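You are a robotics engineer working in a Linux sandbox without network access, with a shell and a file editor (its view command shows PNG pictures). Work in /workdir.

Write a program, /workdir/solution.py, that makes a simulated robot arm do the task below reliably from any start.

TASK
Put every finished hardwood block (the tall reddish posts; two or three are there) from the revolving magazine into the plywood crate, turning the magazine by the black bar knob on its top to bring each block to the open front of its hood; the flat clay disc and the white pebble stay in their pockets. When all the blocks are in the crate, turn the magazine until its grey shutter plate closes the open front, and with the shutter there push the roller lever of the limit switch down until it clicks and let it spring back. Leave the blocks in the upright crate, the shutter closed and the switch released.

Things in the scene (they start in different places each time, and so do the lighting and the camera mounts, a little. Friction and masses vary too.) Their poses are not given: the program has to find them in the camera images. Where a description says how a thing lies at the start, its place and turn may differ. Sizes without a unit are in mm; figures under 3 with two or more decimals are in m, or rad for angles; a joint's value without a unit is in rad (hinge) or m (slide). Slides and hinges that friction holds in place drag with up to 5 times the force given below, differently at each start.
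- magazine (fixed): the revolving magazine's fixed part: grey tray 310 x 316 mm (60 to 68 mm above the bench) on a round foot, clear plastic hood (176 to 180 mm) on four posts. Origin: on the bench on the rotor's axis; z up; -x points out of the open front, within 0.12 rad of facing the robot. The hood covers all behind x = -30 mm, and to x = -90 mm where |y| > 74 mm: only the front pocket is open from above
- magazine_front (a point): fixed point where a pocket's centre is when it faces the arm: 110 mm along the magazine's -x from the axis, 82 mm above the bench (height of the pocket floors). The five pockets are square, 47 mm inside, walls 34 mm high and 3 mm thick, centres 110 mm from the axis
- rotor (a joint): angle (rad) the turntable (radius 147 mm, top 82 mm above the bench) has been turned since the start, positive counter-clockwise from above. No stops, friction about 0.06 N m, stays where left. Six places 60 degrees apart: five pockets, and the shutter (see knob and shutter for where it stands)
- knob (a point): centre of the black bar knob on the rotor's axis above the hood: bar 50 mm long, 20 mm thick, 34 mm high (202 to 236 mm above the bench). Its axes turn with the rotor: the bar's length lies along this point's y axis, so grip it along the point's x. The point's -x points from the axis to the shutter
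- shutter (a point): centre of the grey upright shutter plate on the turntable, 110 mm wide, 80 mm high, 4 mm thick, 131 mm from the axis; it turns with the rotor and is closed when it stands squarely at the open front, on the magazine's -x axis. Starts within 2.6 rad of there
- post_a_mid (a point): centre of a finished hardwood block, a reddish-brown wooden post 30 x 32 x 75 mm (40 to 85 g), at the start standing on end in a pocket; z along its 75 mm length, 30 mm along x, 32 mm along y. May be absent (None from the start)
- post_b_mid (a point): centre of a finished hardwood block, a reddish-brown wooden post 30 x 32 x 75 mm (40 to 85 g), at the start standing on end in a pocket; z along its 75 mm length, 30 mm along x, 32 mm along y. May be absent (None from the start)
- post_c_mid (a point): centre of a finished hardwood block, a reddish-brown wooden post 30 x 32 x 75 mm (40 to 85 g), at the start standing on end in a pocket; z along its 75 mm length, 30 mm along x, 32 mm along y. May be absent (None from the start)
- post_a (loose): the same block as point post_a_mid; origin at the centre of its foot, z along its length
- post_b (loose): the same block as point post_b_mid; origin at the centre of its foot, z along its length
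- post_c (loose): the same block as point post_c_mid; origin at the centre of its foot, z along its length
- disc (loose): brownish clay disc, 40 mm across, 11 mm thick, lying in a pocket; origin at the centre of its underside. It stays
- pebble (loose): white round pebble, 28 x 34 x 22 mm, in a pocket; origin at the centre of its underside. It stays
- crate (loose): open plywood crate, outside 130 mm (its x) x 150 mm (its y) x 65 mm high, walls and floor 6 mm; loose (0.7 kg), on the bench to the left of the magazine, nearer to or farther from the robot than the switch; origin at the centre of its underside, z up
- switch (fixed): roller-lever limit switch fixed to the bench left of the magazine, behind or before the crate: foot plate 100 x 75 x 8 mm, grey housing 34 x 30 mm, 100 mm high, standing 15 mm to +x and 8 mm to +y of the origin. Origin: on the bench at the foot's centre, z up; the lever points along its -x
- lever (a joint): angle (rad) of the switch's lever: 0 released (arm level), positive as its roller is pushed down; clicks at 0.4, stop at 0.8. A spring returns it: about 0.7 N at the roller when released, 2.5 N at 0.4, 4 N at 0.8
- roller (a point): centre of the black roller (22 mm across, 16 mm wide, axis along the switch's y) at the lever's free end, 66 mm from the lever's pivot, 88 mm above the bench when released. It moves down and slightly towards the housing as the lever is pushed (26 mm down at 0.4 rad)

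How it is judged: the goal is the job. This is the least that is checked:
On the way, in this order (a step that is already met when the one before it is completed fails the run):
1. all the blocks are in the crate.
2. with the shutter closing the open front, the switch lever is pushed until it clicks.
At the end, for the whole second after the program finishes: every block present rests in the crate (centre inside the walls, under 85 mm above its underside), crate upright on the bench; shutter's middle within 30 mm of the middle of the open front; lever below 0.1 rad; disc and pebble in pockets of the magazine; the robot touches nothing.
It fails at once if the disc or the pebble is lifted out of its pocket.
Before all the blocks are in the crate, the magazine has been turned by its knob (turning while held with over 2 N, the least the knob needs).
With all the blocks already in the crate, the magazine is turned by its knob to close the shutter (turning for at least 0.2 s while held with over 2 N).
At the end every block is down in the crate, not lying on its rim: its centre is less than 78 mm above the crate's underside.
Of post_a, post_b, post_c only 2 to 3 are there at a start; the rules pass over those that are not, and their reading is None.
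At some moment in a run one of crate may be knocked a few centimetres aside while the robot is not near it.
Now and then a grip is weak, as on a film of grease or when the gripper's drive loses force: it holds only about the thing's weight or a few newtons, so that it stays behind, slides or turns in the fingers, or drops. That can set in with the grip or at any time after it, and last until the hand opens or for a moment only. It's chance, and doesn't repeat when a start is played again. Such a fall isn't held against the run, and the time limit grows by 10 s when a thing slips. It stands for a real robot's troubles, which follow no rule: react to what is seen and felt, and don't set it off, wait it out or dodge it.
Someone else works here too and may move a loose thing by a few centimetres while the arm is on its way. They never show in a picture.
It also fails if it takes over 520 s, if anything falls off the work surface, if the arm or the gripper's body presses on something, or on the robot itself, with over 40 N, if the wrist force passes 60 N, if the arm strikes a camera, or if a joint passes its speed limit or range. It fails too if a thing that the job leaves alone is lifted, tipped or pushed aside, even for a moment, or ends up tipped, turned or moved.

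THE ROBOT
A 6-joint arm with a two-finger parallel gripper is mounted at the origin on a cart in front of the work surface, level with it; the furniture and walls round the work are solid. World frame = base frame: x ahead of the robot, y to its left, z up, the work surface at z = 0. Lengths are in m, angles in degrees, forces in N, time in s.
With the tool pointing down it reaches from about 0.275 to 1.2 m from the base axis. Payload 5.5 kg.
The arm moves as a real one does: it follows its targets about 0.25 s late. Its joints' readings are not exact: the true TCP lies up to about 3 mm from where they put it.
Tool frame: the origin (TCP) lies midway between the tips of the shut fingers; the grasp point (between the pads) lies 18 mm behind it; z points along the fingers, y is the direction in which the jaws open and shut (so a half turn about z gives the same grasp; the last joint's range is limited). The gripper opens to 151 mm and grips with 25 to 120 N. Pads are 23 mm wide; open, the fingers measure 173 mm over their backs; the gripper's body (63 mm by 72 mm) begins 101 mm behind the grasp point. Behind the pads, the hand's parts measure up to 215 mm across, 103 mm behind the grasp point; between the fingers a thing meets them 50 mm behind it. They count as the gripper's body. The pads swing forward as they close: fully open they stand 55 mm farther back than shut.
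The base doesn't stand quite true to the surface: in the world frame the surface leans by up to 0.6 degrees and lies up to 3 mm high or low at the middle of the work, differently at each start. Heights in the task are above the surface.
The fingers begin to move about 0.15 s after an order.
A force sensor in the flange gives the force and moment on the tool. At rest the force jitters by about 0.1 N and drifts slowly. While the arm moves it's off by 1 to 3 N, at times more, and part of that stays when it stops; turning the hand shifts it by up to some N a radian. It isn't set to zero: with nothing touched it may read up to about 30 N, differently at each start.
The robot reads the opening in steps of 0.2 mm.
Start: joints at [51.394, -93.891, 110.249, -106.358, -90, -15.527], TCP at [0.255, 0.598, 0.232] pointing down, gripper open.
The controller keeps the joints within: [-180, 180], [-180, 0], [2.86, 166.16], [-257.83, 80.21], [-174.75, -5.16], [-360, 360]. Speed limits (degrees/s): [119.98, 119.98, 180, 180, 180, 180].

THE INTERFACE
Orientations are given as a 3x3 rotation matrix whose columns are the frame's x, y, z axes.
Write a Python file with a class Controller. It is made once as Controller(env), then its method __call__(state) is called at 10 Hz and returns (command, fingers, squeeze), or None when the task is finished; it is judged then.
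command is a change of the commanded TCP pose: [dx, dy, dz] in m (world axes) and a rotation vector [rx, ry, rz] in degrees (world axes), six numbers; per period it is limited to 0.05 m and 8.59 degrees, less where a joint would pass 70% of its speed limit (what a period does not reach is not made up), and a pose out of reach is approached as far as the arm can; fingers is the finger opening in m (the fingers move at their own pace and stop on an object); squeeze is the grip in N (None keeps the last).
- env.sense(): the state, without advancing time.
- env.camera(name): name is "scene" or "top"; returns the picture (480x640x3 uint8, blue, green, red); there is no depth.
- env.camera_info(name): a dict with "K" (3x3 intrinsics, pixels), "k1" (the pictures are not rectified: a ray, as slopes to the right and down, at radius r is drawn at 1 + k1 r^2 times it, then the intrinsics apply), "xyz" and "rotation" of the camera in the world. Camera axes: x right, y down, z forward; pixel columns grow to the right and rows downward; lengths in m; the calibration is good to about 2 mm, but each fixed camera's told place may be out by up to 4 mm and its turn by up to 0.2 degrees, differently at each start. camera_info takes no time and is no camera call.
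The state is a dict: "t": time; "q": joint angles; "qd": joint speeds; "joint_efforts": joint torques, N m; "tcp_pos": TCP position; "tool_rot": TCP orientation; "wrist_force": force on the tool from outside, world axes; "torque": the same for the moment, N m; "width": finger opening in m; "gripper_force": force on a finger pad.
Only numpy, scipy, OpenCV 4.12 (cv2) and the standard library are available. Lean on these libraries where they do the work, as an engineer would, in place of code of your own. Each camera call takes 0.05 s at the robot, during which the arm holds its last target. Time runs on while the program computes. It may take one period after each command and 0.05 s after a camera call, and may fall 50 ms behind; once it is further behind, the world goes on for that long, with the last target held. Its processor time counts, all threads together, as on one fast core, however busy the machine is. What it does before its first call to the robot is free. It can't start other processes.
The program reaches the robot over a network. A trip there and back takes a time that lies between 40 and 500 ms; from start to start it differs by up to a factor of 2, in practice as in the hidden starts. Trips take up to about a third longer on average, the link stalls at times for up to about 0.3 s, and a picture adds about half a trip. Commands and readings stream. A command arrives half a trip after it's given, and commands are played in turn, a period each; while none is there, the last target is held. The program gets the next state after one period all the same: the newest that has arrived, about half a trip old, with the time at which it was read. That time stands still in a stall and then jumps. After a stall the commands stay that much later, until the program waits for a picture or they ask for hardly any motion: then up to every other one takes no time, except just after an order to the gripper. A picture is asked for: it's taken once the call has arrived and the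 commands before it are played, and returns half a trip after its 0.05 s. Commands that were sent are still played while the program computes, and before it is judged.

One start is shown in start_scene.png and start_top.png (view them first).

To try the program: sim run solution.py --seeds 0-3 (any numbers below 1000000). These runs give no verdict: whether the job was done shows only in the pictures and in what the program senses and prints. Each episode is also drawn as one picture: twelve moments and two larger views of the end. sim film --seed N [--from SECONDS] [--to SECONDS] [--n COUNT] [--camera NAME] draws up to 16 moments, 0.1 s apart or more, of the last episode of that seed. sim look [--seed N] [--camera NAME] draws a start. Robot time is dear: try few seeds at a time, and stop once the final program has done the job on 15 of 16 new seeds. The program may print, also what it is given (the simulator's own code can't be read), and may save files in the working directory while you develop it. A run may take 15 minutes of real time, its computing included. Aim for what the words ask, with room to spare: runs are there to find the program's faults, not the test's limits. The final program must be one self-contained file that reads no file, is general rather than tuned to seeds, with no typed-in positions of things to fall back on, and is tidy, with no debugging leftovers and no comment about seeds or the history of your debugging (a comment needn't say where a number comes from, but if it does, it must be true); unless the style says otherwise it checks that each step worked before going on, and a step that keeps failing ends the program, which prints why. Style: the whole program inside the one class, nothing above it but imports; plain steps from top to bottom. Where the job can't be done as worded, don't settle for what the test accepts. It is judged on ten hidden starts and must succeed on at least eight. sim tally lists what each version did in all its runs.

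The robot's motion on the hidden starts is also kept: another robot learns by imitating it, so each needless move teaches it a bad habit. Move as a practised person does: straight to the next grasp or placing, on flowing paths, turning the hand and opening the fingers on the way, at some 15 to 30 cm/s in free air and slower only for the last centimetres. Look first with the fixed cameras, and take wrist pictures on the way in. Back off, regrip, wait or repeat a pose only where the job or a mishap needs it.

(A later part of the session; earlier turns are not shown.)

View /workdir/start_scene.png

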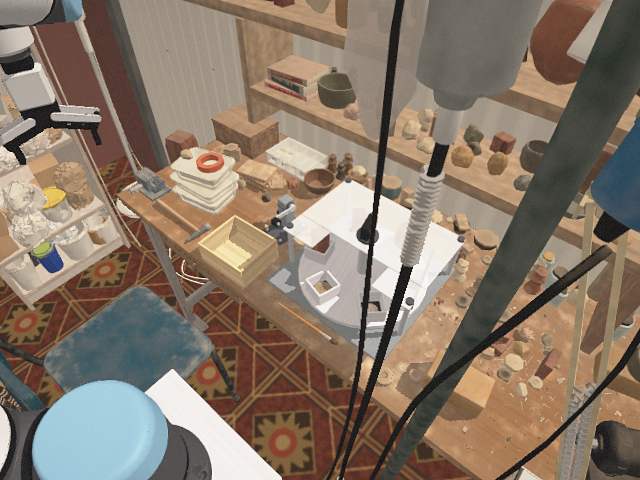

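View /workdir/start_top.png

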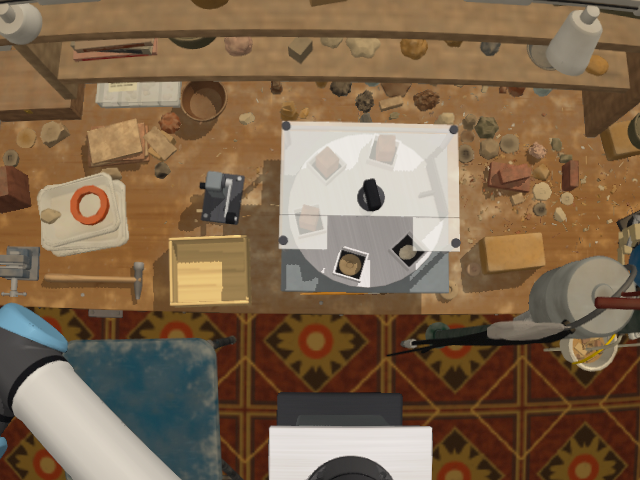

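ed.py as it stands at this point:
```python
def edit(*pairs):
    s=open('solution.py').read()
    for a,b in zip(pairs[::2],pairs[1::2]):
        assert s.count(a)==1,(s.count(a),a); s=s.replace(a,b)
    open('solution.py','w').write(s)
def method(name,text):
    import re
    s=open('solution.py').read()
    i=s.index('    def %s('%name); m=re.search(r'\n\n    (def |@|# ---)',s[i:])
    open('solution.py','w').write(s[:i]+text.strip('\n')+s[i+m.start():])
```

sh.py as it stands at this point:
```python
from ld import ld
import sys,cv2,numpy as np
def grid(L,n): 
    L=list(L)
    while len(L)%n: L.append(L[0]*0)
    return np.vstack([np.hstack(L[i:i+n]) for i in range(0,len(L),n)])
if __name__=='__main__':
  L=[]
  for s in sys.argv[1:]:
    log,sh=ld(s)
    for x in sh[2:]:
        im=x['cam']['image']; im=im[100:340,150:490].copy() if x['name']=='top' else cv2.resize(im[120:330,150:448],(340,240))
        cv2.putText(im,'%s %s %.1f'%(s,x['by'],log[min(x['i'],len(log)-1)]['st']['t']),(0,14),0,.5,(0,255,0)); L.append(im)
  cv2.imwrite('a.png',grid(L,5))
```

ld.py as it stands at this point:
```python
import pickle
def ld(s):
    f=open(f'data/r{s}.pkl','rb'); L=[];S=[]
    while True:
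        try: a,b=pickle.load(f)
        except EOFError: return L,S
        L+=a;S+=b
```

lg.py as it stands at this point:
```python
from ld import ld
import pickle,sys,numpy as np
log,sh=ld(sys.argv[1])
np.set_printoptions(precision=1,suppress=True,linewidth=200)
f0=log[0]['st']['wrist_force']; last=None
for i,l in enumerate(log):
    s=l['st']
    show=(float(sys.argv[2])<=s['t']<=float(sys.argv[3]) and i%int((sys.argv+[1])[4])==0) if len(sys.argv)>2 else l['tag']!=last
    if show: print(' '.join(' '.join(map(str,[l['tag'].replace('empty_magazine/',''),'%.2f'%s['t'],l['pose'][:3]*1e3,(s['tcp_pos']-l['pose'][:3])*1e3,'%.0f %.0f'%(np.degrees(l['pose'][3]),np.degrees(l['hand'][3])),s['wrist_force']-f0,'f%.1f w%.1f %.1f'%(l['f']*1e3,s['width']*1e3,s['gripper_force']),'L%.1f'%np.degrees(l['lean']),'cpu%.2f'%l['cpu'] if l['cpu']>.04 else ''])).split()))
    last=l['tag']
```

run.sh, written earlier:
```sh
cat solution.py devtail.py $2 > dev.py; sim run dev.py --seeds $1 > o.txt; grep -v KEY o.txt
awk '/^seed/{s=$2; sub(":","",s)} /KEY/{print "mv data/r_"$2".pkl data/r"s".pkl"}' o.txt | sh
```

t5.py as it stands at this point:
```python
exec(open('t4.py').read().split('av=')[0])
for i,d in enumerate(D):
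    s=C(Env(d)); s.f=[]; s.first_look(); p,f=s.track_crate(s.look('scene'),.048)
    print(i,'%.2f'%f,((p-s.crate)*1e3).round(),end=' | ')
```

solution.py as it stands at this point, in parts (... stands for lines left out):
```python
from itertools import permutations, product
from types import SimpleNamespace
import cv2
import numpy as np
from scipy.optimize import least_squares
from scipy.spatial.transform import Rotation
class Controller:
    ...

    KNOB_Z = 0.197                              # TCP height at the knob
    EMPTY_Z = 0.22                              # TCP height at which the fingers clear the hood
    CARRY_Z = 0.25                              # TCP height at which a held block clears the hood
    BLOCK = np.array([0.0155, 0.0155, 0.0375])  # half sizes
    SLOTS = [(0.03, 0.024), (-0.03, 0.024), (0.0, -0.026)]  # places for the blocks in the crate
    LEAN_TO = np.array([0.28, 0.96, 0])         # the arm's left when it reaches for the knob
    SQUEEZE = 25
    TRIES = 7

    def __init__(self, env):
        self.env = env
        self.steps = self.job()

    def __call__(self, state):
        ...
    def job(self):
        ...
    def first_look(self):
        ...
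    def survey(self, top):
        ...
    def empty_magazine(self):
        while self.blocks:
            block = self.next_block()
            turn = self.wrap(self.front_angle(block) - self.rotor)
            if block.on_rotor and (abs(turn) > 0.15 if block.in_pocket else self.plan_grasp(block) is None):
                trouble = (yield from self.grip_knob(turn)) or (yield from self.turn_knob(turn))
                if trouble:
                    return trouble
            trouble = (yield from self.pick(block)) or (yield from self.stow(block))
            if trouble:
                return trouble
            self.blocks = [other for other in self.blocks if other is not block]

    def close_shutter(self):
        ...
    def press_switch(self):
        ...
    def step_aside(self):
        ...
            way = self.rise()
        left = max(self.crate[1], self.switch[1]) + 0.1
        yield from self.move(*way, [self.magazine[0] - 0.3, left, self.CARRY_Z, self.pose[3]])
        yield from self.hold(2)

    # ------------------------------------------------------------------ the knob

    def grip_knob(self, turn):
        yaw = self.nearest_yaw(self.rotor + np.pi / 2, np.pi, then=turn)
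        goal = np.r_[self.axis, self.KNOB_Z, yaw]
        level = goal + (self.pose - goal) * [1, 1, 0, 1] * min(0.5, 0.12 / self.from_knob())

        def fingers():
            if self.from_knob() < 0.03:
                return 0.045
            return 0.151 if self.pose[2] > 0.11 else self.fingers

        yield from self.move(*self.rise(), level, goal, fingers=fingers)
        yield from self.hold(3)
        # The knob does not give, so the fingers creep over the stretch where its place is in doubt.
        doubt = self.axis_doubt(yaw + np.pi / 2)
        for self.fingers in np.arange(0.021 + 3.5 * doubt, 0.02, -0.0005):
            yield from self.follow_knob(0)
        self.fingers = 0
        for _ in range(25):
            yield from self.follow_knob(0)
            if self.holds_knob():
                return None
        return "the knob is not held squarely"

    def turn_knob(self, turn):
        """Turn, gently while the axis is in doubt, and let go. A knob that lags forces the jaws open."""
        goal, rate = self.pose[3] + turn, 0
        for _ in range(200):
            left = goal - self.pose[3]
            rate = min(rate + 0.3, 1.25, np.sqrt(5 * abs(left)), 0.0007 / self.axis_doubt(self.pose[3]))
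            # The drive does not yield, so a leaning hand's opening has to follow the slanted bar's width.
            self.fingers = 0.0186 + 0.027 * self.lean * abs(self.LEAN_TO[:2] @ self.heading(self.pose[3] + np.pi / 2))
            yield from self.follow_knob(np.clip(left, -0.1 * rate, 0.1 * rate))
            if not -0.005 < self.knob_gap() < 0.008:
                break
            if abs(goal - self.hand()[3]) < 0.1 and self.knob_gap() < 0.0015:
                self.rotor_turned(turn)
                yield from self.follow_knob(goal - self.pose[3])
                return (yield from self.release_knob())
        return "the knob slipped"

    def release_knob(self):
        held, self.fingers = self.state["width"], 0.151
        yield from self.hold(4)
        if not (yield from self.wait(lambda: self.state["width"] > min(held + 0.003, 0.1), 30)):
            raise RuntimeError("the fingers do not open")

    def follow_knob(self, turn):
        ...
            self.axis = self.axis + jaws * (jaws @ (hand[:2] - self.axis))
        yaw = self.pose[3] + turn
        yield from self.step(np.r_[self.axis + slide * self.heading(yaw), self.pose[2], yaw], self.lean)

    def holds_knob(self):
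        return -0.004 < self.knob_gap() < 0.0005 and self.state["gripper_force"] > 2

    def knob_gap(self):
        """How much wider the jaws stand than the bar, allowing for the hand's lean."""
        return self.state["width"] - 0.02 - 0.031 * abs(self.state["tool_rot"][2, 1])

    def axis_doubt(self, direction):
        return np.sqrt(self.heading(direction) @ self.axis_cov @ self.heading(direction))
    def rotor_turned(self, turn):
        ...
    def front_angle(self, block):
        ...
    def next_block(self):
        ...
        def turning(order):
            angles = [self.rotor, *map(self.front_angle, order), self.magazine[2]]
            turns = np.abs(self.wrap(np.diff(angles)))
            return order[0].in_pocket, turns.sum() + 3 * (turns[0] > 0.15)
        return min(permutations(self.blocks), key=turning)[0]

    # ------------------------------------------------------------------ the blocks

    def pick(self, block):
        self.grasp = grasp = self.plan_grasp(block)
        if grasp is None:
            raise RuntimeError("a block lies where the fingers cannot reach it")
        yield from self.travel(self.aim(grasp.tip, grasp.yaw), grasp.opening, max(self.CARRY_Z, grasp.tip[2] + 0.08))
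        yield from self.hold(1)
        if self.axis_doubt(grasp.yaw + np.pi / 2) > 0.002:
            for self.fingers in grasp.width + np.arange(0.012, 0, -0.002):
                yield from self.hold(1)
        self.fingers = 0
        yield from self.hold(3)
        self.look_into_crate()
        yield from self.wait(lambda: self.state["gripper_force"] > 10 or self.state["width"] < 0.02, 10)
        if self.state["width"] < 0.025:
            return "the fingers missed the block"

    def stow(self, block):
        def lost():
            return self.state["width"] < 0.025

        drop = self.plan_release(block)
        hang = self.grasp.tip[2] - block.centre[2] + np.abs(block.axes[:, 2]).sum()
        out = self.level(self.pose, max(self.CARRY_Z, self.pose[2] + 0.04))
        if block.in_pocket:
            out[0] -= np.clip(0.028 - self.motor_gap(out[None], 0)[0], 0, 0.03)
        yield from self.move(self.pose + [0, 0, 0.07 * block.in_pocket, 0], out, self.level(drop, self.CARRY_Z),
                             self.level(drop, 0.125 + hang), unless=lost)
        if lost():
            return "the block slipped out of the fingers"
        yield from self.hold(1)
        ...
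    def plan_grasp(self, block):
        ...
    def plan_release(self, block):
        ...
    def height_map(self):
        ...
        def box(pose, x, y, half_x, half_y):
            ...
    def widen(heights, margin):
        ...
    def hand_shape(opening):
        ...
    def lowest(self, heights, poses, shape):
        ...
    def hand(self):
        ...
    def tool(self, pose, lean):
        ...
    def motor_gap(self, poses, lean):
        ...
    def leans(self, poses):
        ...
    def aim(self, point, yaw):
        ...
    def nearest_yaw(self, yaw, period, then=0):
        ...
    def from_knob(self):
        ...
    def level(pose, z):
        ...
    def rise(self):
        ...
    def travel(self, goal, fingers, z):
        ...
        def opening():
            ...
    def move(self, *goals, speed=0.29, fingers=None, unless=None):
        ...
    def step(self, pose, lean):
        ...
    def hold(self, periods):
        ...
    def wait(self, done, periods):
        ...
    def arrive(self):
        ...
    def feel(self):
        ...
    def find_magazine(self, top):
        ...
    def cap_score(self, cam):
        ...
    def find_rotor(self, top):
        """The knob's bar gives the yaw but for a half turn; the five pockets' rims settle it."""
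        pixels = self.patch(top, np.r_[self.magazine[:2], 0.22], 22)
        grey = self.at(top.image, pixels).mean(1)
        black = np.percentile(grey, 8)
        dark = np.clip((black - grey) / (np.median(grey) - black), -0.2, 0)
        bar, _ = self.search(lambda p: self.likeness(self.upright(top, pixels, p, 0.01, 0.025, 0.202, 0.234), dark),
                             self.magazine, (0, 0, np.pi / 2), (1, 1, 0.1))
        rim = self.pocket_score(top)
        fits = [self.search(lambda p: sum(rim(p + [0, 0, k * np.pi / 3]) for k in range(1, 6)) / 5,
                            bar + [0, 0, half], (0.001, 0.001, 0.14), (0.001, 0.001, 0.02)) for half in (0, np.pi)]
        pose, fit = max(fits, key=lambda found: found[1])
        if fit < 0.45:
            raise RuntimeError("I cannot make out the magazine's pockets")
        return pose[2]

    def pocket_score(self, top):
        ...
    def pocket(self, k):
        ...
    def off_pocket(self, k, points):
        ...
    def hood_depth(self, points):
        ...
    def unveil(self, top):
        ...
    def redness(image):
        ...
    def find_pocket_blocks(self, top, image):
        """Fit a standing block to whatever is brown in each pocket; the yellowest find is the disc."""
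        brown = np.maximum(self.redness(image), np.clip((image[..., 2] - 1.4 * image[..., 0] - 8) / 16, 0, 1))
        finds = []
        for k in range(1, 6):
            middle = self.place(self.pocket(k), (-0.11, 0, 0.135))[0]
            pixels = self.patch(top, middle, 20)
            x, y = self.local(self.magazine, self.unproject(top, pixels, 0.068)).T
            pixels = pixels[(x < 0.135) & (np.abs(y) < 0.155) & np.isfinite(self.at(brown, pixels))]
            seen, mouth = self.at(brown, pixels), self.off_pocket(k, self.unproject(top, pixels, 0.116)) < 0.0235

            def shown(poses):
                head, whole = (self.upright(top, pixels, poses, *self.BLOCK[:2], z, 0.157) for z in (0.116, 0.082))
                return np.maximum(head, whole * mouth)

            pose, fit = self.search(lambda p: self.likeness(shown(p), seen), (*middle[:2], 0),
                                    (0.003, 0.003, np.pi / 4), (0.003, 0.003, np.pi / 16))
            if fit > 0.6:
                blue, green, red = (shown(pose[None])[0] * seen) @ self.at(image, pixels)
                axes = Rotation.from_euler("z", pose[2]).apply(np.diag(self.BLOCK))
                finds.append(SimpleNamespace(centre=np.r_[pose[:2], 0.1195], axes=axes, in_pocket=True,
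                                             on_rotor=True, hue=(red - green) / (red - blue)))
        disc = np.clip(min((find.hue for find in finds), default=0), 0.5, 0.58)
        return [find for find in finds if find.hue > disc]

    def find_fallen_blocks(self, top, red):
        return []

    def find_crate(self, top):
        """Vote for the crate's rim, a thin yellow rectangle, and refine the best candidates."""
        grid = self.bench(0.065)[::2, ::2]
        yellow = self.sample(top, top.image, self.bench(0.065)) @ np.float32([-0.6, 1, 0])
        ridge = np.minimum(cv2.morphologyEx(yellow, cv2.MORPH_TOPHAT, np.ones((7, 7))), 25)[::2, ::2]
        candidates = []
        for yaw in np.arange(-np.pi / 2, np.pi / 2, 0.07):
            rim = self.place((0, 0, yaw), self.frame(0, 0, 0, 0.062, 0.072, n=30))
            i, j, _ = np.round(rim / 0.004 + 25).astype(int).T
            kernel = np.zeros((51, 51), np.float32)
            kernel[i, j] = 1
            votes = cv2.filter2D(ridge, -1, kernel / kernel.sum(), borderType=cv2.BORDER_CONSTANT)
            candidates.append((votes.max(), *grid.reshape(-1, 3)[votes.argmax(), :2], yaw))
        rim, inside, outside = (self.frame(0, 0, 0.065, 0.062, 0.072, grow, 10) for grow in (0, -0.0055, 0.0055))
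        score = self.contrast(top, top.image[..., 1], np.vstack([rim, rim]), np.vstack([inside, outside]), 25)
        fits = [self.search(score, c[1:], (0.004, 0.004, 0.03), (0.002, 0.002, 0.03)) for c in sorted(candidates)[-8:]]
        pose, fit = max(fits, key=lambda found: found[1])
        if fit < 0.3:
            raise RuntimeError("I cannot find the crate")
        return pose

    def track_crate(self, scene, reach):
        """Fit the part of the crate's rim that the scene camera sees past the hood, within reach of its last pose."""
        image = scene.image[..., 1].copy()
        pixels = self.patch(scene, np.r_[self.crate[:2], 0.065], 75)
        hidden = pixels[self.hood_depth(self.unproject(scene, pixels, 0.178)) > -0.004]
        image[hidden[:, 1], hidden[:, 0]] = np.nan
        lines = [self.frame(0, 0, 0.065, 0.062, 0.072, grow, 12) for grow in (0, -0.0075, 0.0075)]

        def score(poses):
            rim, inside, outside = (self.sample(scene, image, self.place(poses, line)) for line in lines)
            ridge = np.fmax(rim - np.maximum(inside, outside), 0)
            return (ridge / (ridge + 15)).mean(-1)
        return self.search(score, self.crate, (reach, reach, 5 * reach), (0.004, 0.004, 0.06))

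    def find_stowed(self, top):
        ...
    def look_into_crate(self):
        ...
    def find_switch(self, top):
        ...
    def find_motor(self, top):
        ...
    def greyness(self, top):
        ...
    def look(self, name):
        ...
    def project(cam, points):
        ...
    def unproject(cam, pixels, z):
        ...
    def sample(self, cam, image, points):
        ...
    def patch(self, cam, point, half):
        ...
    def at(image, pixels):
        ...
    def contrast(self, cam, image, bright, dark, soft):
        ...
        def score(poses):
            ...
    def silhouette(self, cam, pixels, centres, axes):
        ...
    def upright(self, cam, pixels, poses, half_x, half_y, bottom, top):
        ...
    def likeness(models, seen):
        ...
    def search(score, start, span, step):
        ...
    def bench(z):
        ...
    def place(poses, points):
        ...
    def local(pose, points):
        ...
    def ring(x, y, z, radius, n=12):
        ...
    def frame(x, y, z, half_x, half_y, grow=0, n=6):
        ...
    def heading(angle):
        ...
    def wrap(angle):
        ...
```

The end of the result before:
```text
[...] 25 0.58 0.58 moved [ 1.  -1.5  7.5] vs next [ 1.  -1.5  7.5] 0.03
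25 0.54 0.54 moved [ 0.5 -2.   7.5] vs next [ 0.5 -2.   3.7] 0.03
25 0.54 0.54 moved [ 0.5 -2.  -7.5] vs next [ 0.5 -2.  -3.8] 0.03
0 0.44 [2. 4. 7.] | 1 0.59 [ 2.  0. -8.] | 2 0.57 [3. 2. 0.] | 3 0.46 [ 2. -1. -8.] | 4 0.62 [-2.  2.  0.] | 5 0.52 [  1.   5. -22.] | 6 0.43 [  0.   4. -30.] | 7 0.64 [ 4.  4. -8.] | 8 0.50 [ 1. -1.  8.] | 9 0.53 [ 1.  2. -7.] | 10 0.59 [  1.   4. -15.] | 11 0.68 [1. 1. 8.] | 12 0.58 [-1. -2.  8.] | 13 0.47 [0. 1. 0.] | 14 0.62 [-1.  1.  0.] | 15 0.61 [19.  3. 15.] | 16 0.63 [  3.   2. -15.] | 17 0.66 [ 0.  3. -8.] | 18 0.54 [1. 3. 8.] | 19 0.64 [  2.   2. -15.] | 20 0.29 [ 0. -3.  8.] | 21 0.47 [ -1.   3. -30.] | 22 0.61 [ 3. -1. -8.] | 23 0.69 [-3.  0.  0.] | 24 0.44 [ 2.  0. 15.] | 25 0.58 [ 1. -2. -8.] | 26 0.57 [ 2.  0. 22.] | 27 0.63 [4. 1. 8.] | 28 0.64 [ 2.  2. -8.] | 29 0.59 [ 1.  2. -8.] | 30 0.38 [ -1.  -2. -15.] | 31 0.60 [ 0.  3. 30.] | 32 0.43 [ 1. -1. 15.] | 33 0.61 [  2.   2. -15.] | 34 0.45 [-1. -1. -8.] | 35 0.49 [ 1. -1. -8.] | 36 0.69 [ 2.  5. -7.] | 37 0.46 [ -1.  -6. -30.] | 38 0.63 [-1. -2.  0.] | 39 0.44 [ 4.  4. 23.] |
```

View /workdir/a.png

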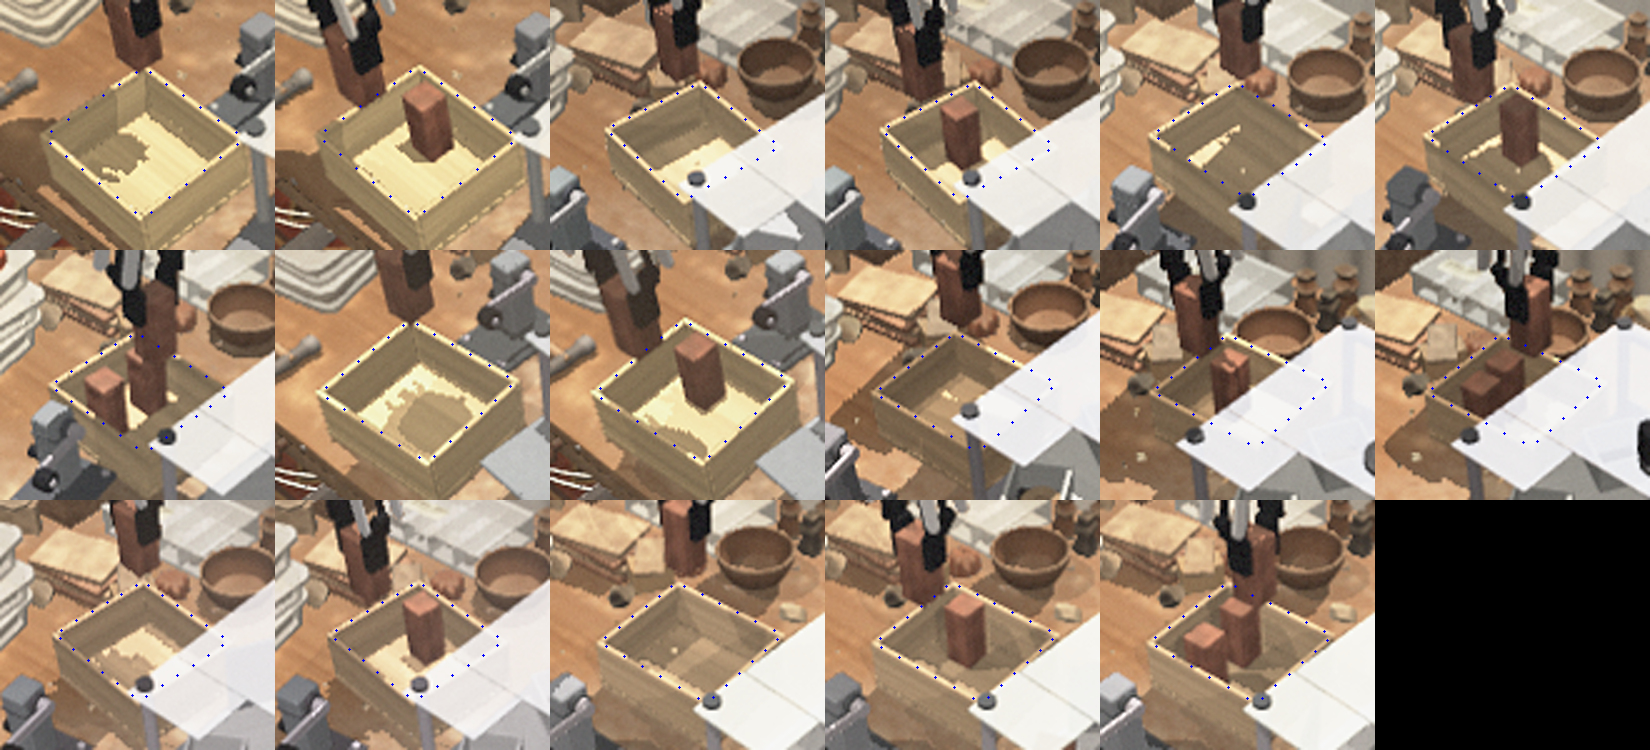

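```bash
cd /workdir; python3 - <<'E'
from ed import *
method('track_crate','''
    def track_crate(self, scene):
        """Fit the part of the crate's rim that the scene camera sees past the hood."""
        image = scene.image[..., 1].copy()
        pixels = self.patch(scene, np.r_[self.crate[:2], 0.065], 80)
        hidden = pixels[self.hood_depth(self.unproject(scene, pixels, 0.178)) > -0.004]
        image[hidden[:, 1], hidden[:, 0]] = np.nan
        pose, fit = self.search(self.rim_score(scene, image), self.crate, (0.068, 0.068, 0.18), (0.004, 0.004, 0.06))
        return pose if fit > 0.2 else self.crate

    def rim_score(self, cam, image):
        lines = [self.frame(0, 0, 0.065, 0.062, 0.072, grow, 12) for grow in (0, -0.007, 0.007)]

        def score(poses):
            rim, inside, outside = (self.sample(cam, image, self.place(poses, line)) for line in lines)
            ridge = np.fmax(rim - np.maximum(inside, outside), 0)
            return (ridge / (ridge + 15)).mean(-1)
        return score
''')
s=open('solution.py').read()
i=s.index("        rim, inside, outside = (self.frame(0, 0, 0.065, 0.062, 0.072, grow, 10)"); j=s.index("        pose, fit = max(fits",i)
s=s[:i]+'''        _, x, y, yaw = max(candidates)
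        score = self.rim_score(top, top.image[..., 1].copy())
        fits = [self.search(score, (x, y, self.wrap(2 * yaw + half) / 2), (0.028, 0.028, 0.08), (0.004, 0.004, 0.04))
                for half in (0, np.pi)]
'''+s[j:]
open('solution.py','w').write(s)
edit("and refine the best candidates","then fit it both ways round")
method('pick','''
    def pick(self, block):
        """Grip the block, looking into the crate while the fingers close."""
        self.grasp = grasp = self.plan_grasp(block)
        if grasp is None:
            raise RuntimeError("a block lies where the fingers cannot reach it")
        yield from self.travel(self.aim(grasp.tip, grasp.yaw), grasp.opening, max(self.CARRY_Z, grasp.tip[2] + 0.08))
        yield from self.hold(1)
        if not block.in_pocket or self.axis_doubt(grasp.yaw + np.pi / 2) > 0.002:
            for self.fingers in np.arange(grasp.opening - 0.008, grasp.width, -0.003):
                yield from self.hold(1)
        for _ in range(3):
            self.fingers = 0
            yield from self.hold(3)
            self.look_into_crate()
            firm = yield from self.wait(lambda: self.state["gripper_force"] > 10, 4)
            if self.hand_empty():
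                return "the fingers missed the block"
            if firm:
                return None
            print("The grip on the block is weak; gripping again.")
            self.fingers = grasp.opening
            yield from self.hold(4)
        return "the grip on the block stays weak"
''')
method('stow','''
    def carry(self, block):
        """Bring the block to just above its place, and make sure that the crate is still there."""
        hang = self.grasp.tip[2] - block.centre[2] + np.abs(block.axes[:, 2]).sum()
        out = self.level(self.pose, max(self.CARRY_Z, self.pose[2] + 0.06))
        if block.in_pocket:
            out[0] -= np.clip(0.028 - self.motor_gap(out[None], 0)[0], 0, 0.03)
        way = [self.level(self.pose, (self.pose[2] + out[2]) / 2), out]
        for _ in range(4):
            self.drop = self.plan_release(block)
            hover = self.level(self.drop, hang + (0.105 if self.stowed.any() else 0.08))
            if way:
                way.append(self.level(hover, self.CARRY_Z))
            yield from self.move(*way, hover, unless=self.hand_empty)
            yield from self.hold(2)
            if self.hand_empty():
                return "the block slipped out of the fingers"
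            crate = self.track_crate(self.look("scene"))
            if np.linalg.norm((crate - self.crate) * [1, 1, 0.07]) < 0.008:
                return None
            print("The crate has moved.")
            self.crate, way = crate, []
            if self.stowed.any():  # the blocks in it may have shifted: clear the top camera's view
                back = self.aim(self.place(self.magazine, (-0.11, 0.04, self.CARRY_Z))[0], self.pose[3])
                yield from self.move(self.level(self.pose, self.CARRY_Z), back)
                yield from self.hold(2)
                self.look_into_crate()
                way = [back]
        return "the crate does not stay in place"

    def set_down(self):
        """Lower with an eased grip, so that a block that hangs low slides up rather than jams, and let go."""
        width = self.state["width"]
        yield from self.move(self.drop, speed=0.15, unless=self.hand_empty,
                             fingers=lambda: width + 0.0004 if self.pose[2] < self.drop[2] + 0.045 else 0)
        down = yield from self.wait(lambda: self.hand_empty() or self.hand()[2] < self.drop[2] + 0.02, 25)
        if self.hand_empty():
            return "the block slipped out of the fingers"
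        if not down:
            return "the block does not go down into the crate"
        self.fingers = width + 0.01
        yield from self.hold(2)

    def hand_empty(self):
        return self.state["width"] < 0.025
''')
method('grip_knob','''
    def grip_knob(self, turn):
        yaw = self.nearest_yaw(self.rotor + np.pi / 2, np.pi, then=turn)
        goal = np.r_[self.axis, self.KNOB_Z, yaw]
        run_in = goal + (self.pose - goal) * [1, 1, 0, 1] * min(0.5, 0.12 / self.from_knob())

        def opening():
            if self.from_knob() < 0.03:
                return 0.045
            return self.WIDE if self.pose[2] > 0.11 else self.fingers

        yield from self.move(*self.rise(), run_in, goal, fingers=opening)
        yield from self.hold(3)
        for _ in range(3):
            # The knob does not give, so the fingers creep over the stretch where its place is in doubt.
            width = self.bar_width()
            for self.fingers in np.arange(width + 0.002 + 4 * self.axis_doubt(yaw + np.pi / 2), width + 0.001, -0.0005):
                yield from self.follow_knob(0)
            self.fingers = 0
            for _ in range(15):
                yield from self.follow_knob(0)
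                if self.holds_knob() and self.state["gripper_force"] > 12:
                    return None
            print("The grip on the knob is weak; gripping again.")
            self.fingers = 0.045
            yield from self.hold(4)
        return "the knob is not held squarely"
''')
edit("(yield from self.stow(block))","(yield from self.carry(block)) or (yield from self.set_down())",
"self.fingers = 0.0186 + 0.027 * self.lean * abs(self.LEAN_TO[:2] @ self.heading(self.pose[3] + np.pi / 2))","self.fingers = self.bar_width() - 0.0006",
'''    def knob_gap(self):''','''    def bar_width(self):
        """The opening at which the hand, as it is told to stand, grips the bar."""
        return 0.0192 + 0.027 * self.lean * abs(self.LEAN_TO[:2] @ self.heading(self.pose[3] + np.pi / 2))

    def knob_gap(self):''',
'self.state["width"], 0.151','self.state["width"], self.WIDE',"    SQUEEZE = 25\n","    WIDE = 0.151\n    SQUEEZE = 25\n",
'''                finds.append(SimpleNamespace(centre=np.r_[pose[:2], 0.1195], axes=axes, in_pocket=True,
                                             on_rotor=True, hue=(red - green) / (red - blue)))''',
'''                # Err towards the pocket's middle, so that the jaws do not press the block against a wall.
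                offset = pose[:2] - middle[:2]
                centre = np.r_[pose[:2] - offset * min(1, 0.0025 / (np.linalg.norm(offset) + 1e-9)), 0.1195]
                finds.append(SimpleNamespace(centre=centre, axes=axes, in_pocket=True, on_rotor=True,
                                             hue=(red - green) / (red - blue)))''',
'''    def find_fallen_blocks(self, top, red):
''','''    def find_fallen_blocks(self, top, red):
        scene = self.look("scene")
''')
E
sed -i "s/p,f=s.track_crate(s.look('scene'),.048)/p=s.track_crate(s.look('scene')); f=abs(s.f[4]-s.f[5])/" t5.py; python3 t5.py
cat > inj.py <<'E'
Dev=Controller
class Controller(Dev):
    at_=None; left=0; done=0
    def tweak(s,r):
        if s.at_ is None:
            s.rng=np.random.default_rng(int(s.env.camera_info('top')['xyz'][0]*1e6)); s.at_=s.rng.uniform(.15,.85); s.did=set()
        if s.where().endswith('carry/move') and len(s.blocks) not in s.did:
            g=np.array(s.grasp.tip); tot=.12+np.linalg.norm(s.drop[:2]-g[:2]); gone=s.pose[2]-g[2]+np.linalg.norm(s.pose[:2]-g[:2])
            if gone/tot>s.at_: s.did.add(len(s.blocks)); s.left=3; print('INJECT',round(s.at_,2),s.state['t']); s.at_=s.rng.uniform(.15,.85); s.w=s.state['width']
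        if s.left: s.left-=1; return r[0],s.w+.002,r[2]
        return r
E
sh run.sh 7-9 inj.py;  python3 sh.py 7 8 9
```

View /workdir/a.png

```text
0 0.09 [ 2.  4. 15.] | 1 0.10 [ 2.  1. -8.] | 2 0.18 [ 3.  1. -8.] | 3 0.08 [ 1. -1.  0.] | 4 0.19 [-2.  1.  0.] | 5 0.24 [  1.   5. -15.] | 6 0.07 [  0.   4. -30.] | 7 0.01 [  3.   3. -15.] | 8 0.17 [ 1. -2. 15.] | 9 0.12 [1. 1. 8.] | 10 0.35 [  2.   5. -15.] | 11 0.23 [1. 0. 0.] | 12 0.04 [-1. -2. 15.] | 13 0.10 [ 0.  1. -8.] | 14 0.39 [-2.  1. -8.] | 15 0.21 [6. 5. 0.] | 16 0.10 [2. 2. 0.] | 17 0.06 [-1.  3.  0.] | 18 0.18 [1. 3. 0.] | 19 0.06 [  2.   2. -15.] | 20 0.19 [ 0. -1.  0.] | 21 0.29 [ -1.   2. -22.] | 22 0.28 [ 3. -1.  0.] | 23 0.17 [-3. -1.  0.] | 24 0.09 [ 2. -1. 22.] | 25 0.28 [ 0. -2. -8.] | 26 0.26 [ 2. -1.  8.] | 27 0.12 [4. 1. 8.] | 28 0.31 [2. 2. 0.] | 29 0.20 [  1.   1. -15.] | 30 0.05 [-1. -3. -8.] | 31 0.17 [-1.  3. 23.] | 32 0.09 [-1. -1. 15.] | 33 0.26 [  1.   2. -15.] | 34 0.23 [-2.  0. -8.] | 35 0.22 [ 1. -1. -8.] | 36 0.05 [  2.   3. -15.] | 37 0.14 [ -1.  -6. -22.] | 38 0.07 [-2. -2. -8.] | 39 0.10 [ 4.  4. 15.] | seed 7: ran (102.57 s, 1.94 s of it while the program computed)
  peaks (forces smoothed over 0.04 s; joint_speed as a share of its limit): {'wrist_N': 26.47, 'joint_speed': 0.52}; upsets: ['crate knocked at 14.6 s']
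  printed:
    INJECT 0.66 14.55
    Looking again: the block slipped out of the fingers
    INJECT 0.22 29.8
    Looking again: the block slipped out of the fingers
    INJECT 0.76 52.3167
    Looking again: the block slipped out of the fingers
    Looking again: the fingers missed the block
    Looking again: a block is missing from the crate
    Looking again: a block is missing from the crate
    Looking again: the fingers missed the block
    Stopped: too many tries failed; in the last, the fingers missed the block
    felt-seen [ 1.1 -1.6] felt-top [-1.3 -2.8] maxlean 0.0 n 3
seed 8: ran (84.72 s, 1.82 s of it while the program computed)
  peaks (forces smoothed over 0.04 s; joint_speed as a share of its limit): {'wrist_N': 22.07, 'joint_speed': 0.4}; upsets: ['crate knocked at 29.2 s']
  printed:
    INJECT 0.52 15.675
    Looking again: the block slipped out of the fingers
    INJECT 0.56 32.3167
    Looking again: the block slipped out of the fingers
    Looking again: a block is missing from the crate
    Looking again: a block is missing from the crate
    Looking again: a block is missing from the crate
    Looking again: a block is missing from the crate
    Looking again: a block is missing from the crate
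    Stopped: too many tries failed; in the last, a block is missing from the crate
    felt-seen [ 0.1 -1.5] felt-top [ 1.5 -0.8] maxlean 1.7 n 2
seed 9: ran (81.86 s, 1.87 s of it while the program computed)
  peaks (forces smoothed over 0.04 s; joint_speed as a share of its limit): {'wrist_N': 31.22, 'joint_speed': 0.38}; upsets: ['crate knocked at 49.1 s']
  printed:
    INJECT 0.52 15.575
    Looking again: the block slipped out of the fingers
    INJECT 0.3 30.2083
    Looking again: the block slipped out of the fingers
    Looking again: a block is missing from the crate
    Looking again: a block is missing from the crate
    Looking again: a block is missing from the crate
    Looking again: a block is missing from the crate
    Looking again: a block is missing from the crate
    Stopped: too many tries failed; in the last, a block is missing from the crate
    felt-seen [-0.7 -3.4] felt-top [-3.9 -3.2] maxlean 9.2 n 2
seed 7 drawn, picture: /workdir/pics/film_55_7.png
seed 8 drawn, picture: /workdir/pics/film_55_8.png
seed 9 drawn, picture: /workdir/pics/film_55_9.png
3 run
```

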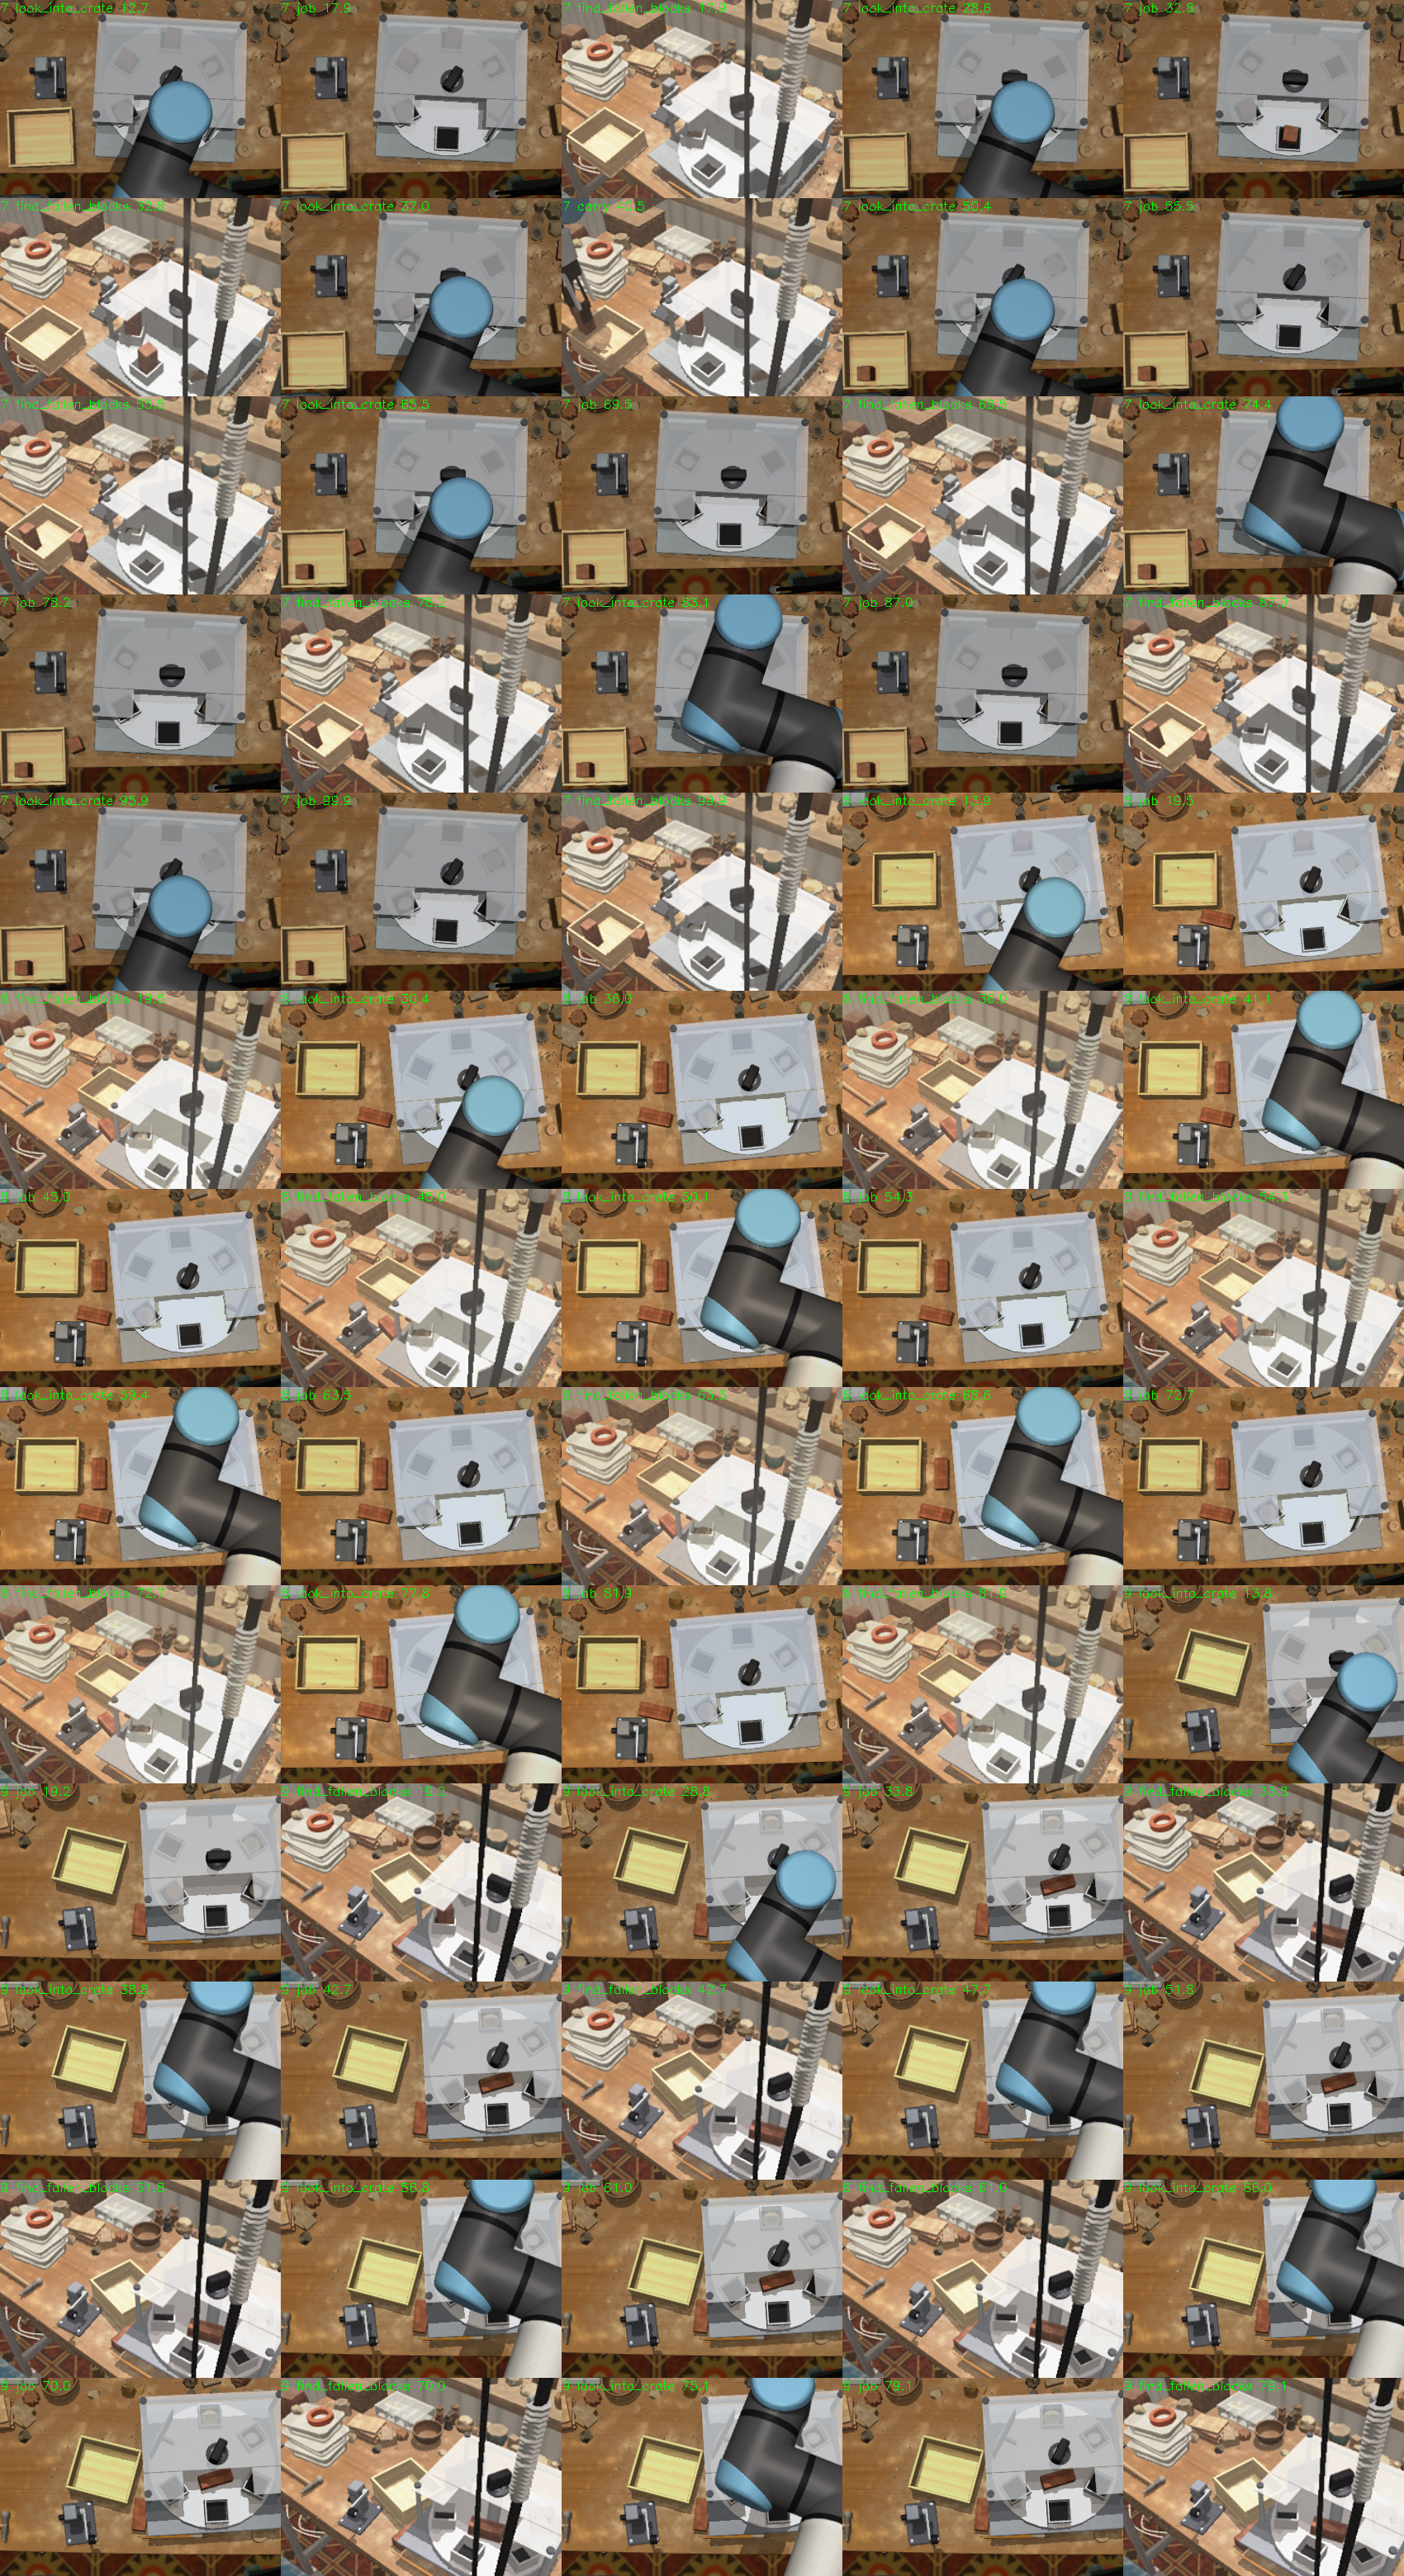

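```bash
cd /workdir; cat > t10.py <<'E'
from ld import ld
from sh import grid
from solution import *
import sys
L=[]
src=open('solution.py').read().replace("        disc = np.clip(","        print([(round(f.hue,2),round(f.fit,2),f.k) for f in finds])\n        disc = np.clip(").replace("hue=(red","fit=fit,k=k,hue=(red")
np.set_printoptions(legacy='1.25'); exec(src)
for sd,idx in (('7',(2,3,5)),('8',(1,)),('9',(1,))):
    log,sh=ld(sd); J=[x for x in sh if x['by']=='job']
    for k in idx:
        x=J[k]; s=Controller(None); s.__dict__.update(x['vars']); c=SimpleNamespace(**x['cam']); c.image=c.image.astype(np.float32)
        s.rotor=s.find_rotor(c); un=s.unveil(c); s.find_pocket_blocks(c,un)
        B,G,R=np.moveaxis(cv2.GaussianBlur(np.nan_to_num(un),(0,0),.7),-1,0); hue=(R-G)/np.maximum(R-B,1)*(R-B>20)
        sl=np.s_[110:330,140:520]
        L+=[np.clip(np.nan_to_num(un),0,255).astype(np.uint8)[sl],cv2.applyColorMap(np.clip((hue-.3)*510,0,255).astype(np.uint8),cv2.COLORMAP_JET)[sl],cv2.cvtColor((np.nan_to_num(s.redness(un))*255).astype(np.uint8),8)[sl],np.clip(np.abs(c.image-sh[0]['cam']['image'])*4,0,255).astype(np.uint8)[sl]]
cv2.imwrite('a.png',grid(L,4))
E
python3 t10.py; python3 lg.py 7 40.3 44 2
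```

View /workdir/a.png

```text
[(1.17, 0.64, 3), (0.45, 0.83, 4)]
[(0.43, 0.84, 4)]
[(1.13, 0.61, 2), (0.44, 0.86, 4)]
[(0.43, 0.94, 4)]
[(0.42, 0.88, 5)]
carry/hold 40.33 [363.2 319.1 121. ] [ 2.6 -5.1 60.7] 1 1 [-0.4 -5.4 -0.2] f0.0 w29.3 24.9 L0.0
set_down/move 40.55 [363.2 319.1 118.2] [ 0.8 -1. 31. ] 1 1 [ 0. -3.9 -1.1] f0.0 w29.3 24.9 L0.0
set_down/move 41.29 [363.2 319.1 97. ] [-0.1 -0. 24.1] 1 1 [-0.5 -4.7 -0.2] f0.0 w29.3 24.9 L0.0
set_down/move 41.47 [363.2 319.1 71.2] [-0.1 -0. 49.8] 1 1 [-0.5 -4.8 -0.2] f29.7 w29.3 24.9 L0.0
set_down/move 41.69 [363.2 319.1 54.6] [ 0.1 0. 62.8] 1 1 [-0.5 -4.5 -0.1] f29.7 w29.3 24.9 L0.0
set_down/move 41.89 [363.2 319.1 49. ] [ 0.3 0.1 54.8] 1 1 [-0.1 -5.2 -0.3] f29.7 w29.3 24.9 L0.0
set_down/wait/hold 42.09 [363.2 319.1 49. ] [ 0.3 0.1 33.1] 1 1 [-0.4 -4.3 0. ] f29.7 w29.8 9.1 L0.0
set_down/hold 42.29 [363.2 319.1 49. ] [ 0.1 0. 14.4] 1 1 [-0.8 -4.8 -1.1] f39.3 w29.8 9.1 L0.0
grip_knob/move 42.50 [363.2 319.1 52.5] [-0.1 -0. 0.6] 1 1 [-0.5 -4.4 -0.8] f39.3 w29.8 9.1 L0.0
grip_knob/move 42.66 [363.2 319.1 79.6] [ -0.1 -0. -29.2] 1 1 [-0.3 -4.5 -0.7] f39.3 w29.8 9.1 L0.0
grip_knob/move 42.90 [363.2 319.1 131.7] [ 0. 0. -82.4] 1 1 [-0.8 -4.6 -0.2] f39.3 w39.3 0.0 L0.0
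grip_knob/move 43.08 [365.6 315. 188.3] [ -2.5 4. -136.4] 2 1 [-0.4 -4.3 -0.4] f151.0 w39.3 0.0 L0.0
grip_knob/move 43.27 [385.6 279.4 223.6] [ -22.4 39.7 -155. ] 11 1 [-0.2 -4.8 -1.8] f151.0 w39.3 0.0 L0.0
grip_knob/move 43.36 [413.5 230. 220.1] [ -49.9 89.2 -137.9] 24 1 [-0.7 -3.9 -1.5] f151.0 w39.3 0.0 L0.0
grip_knob/move 43.69 [441.3 180.8 211.8] [-73.7 134.9 -49.2] 36 2 [-0.6 -3.2 -0.8] f151.0 w69.5 0.0 L0.0
grip_knob/move 43.90 [469.1 131.5 204. ] [-94.8 171.2 -3.7] 49 5 [-0.8 -3.6 -0.4] f151.0 w103.0 0.0 L0.0
```

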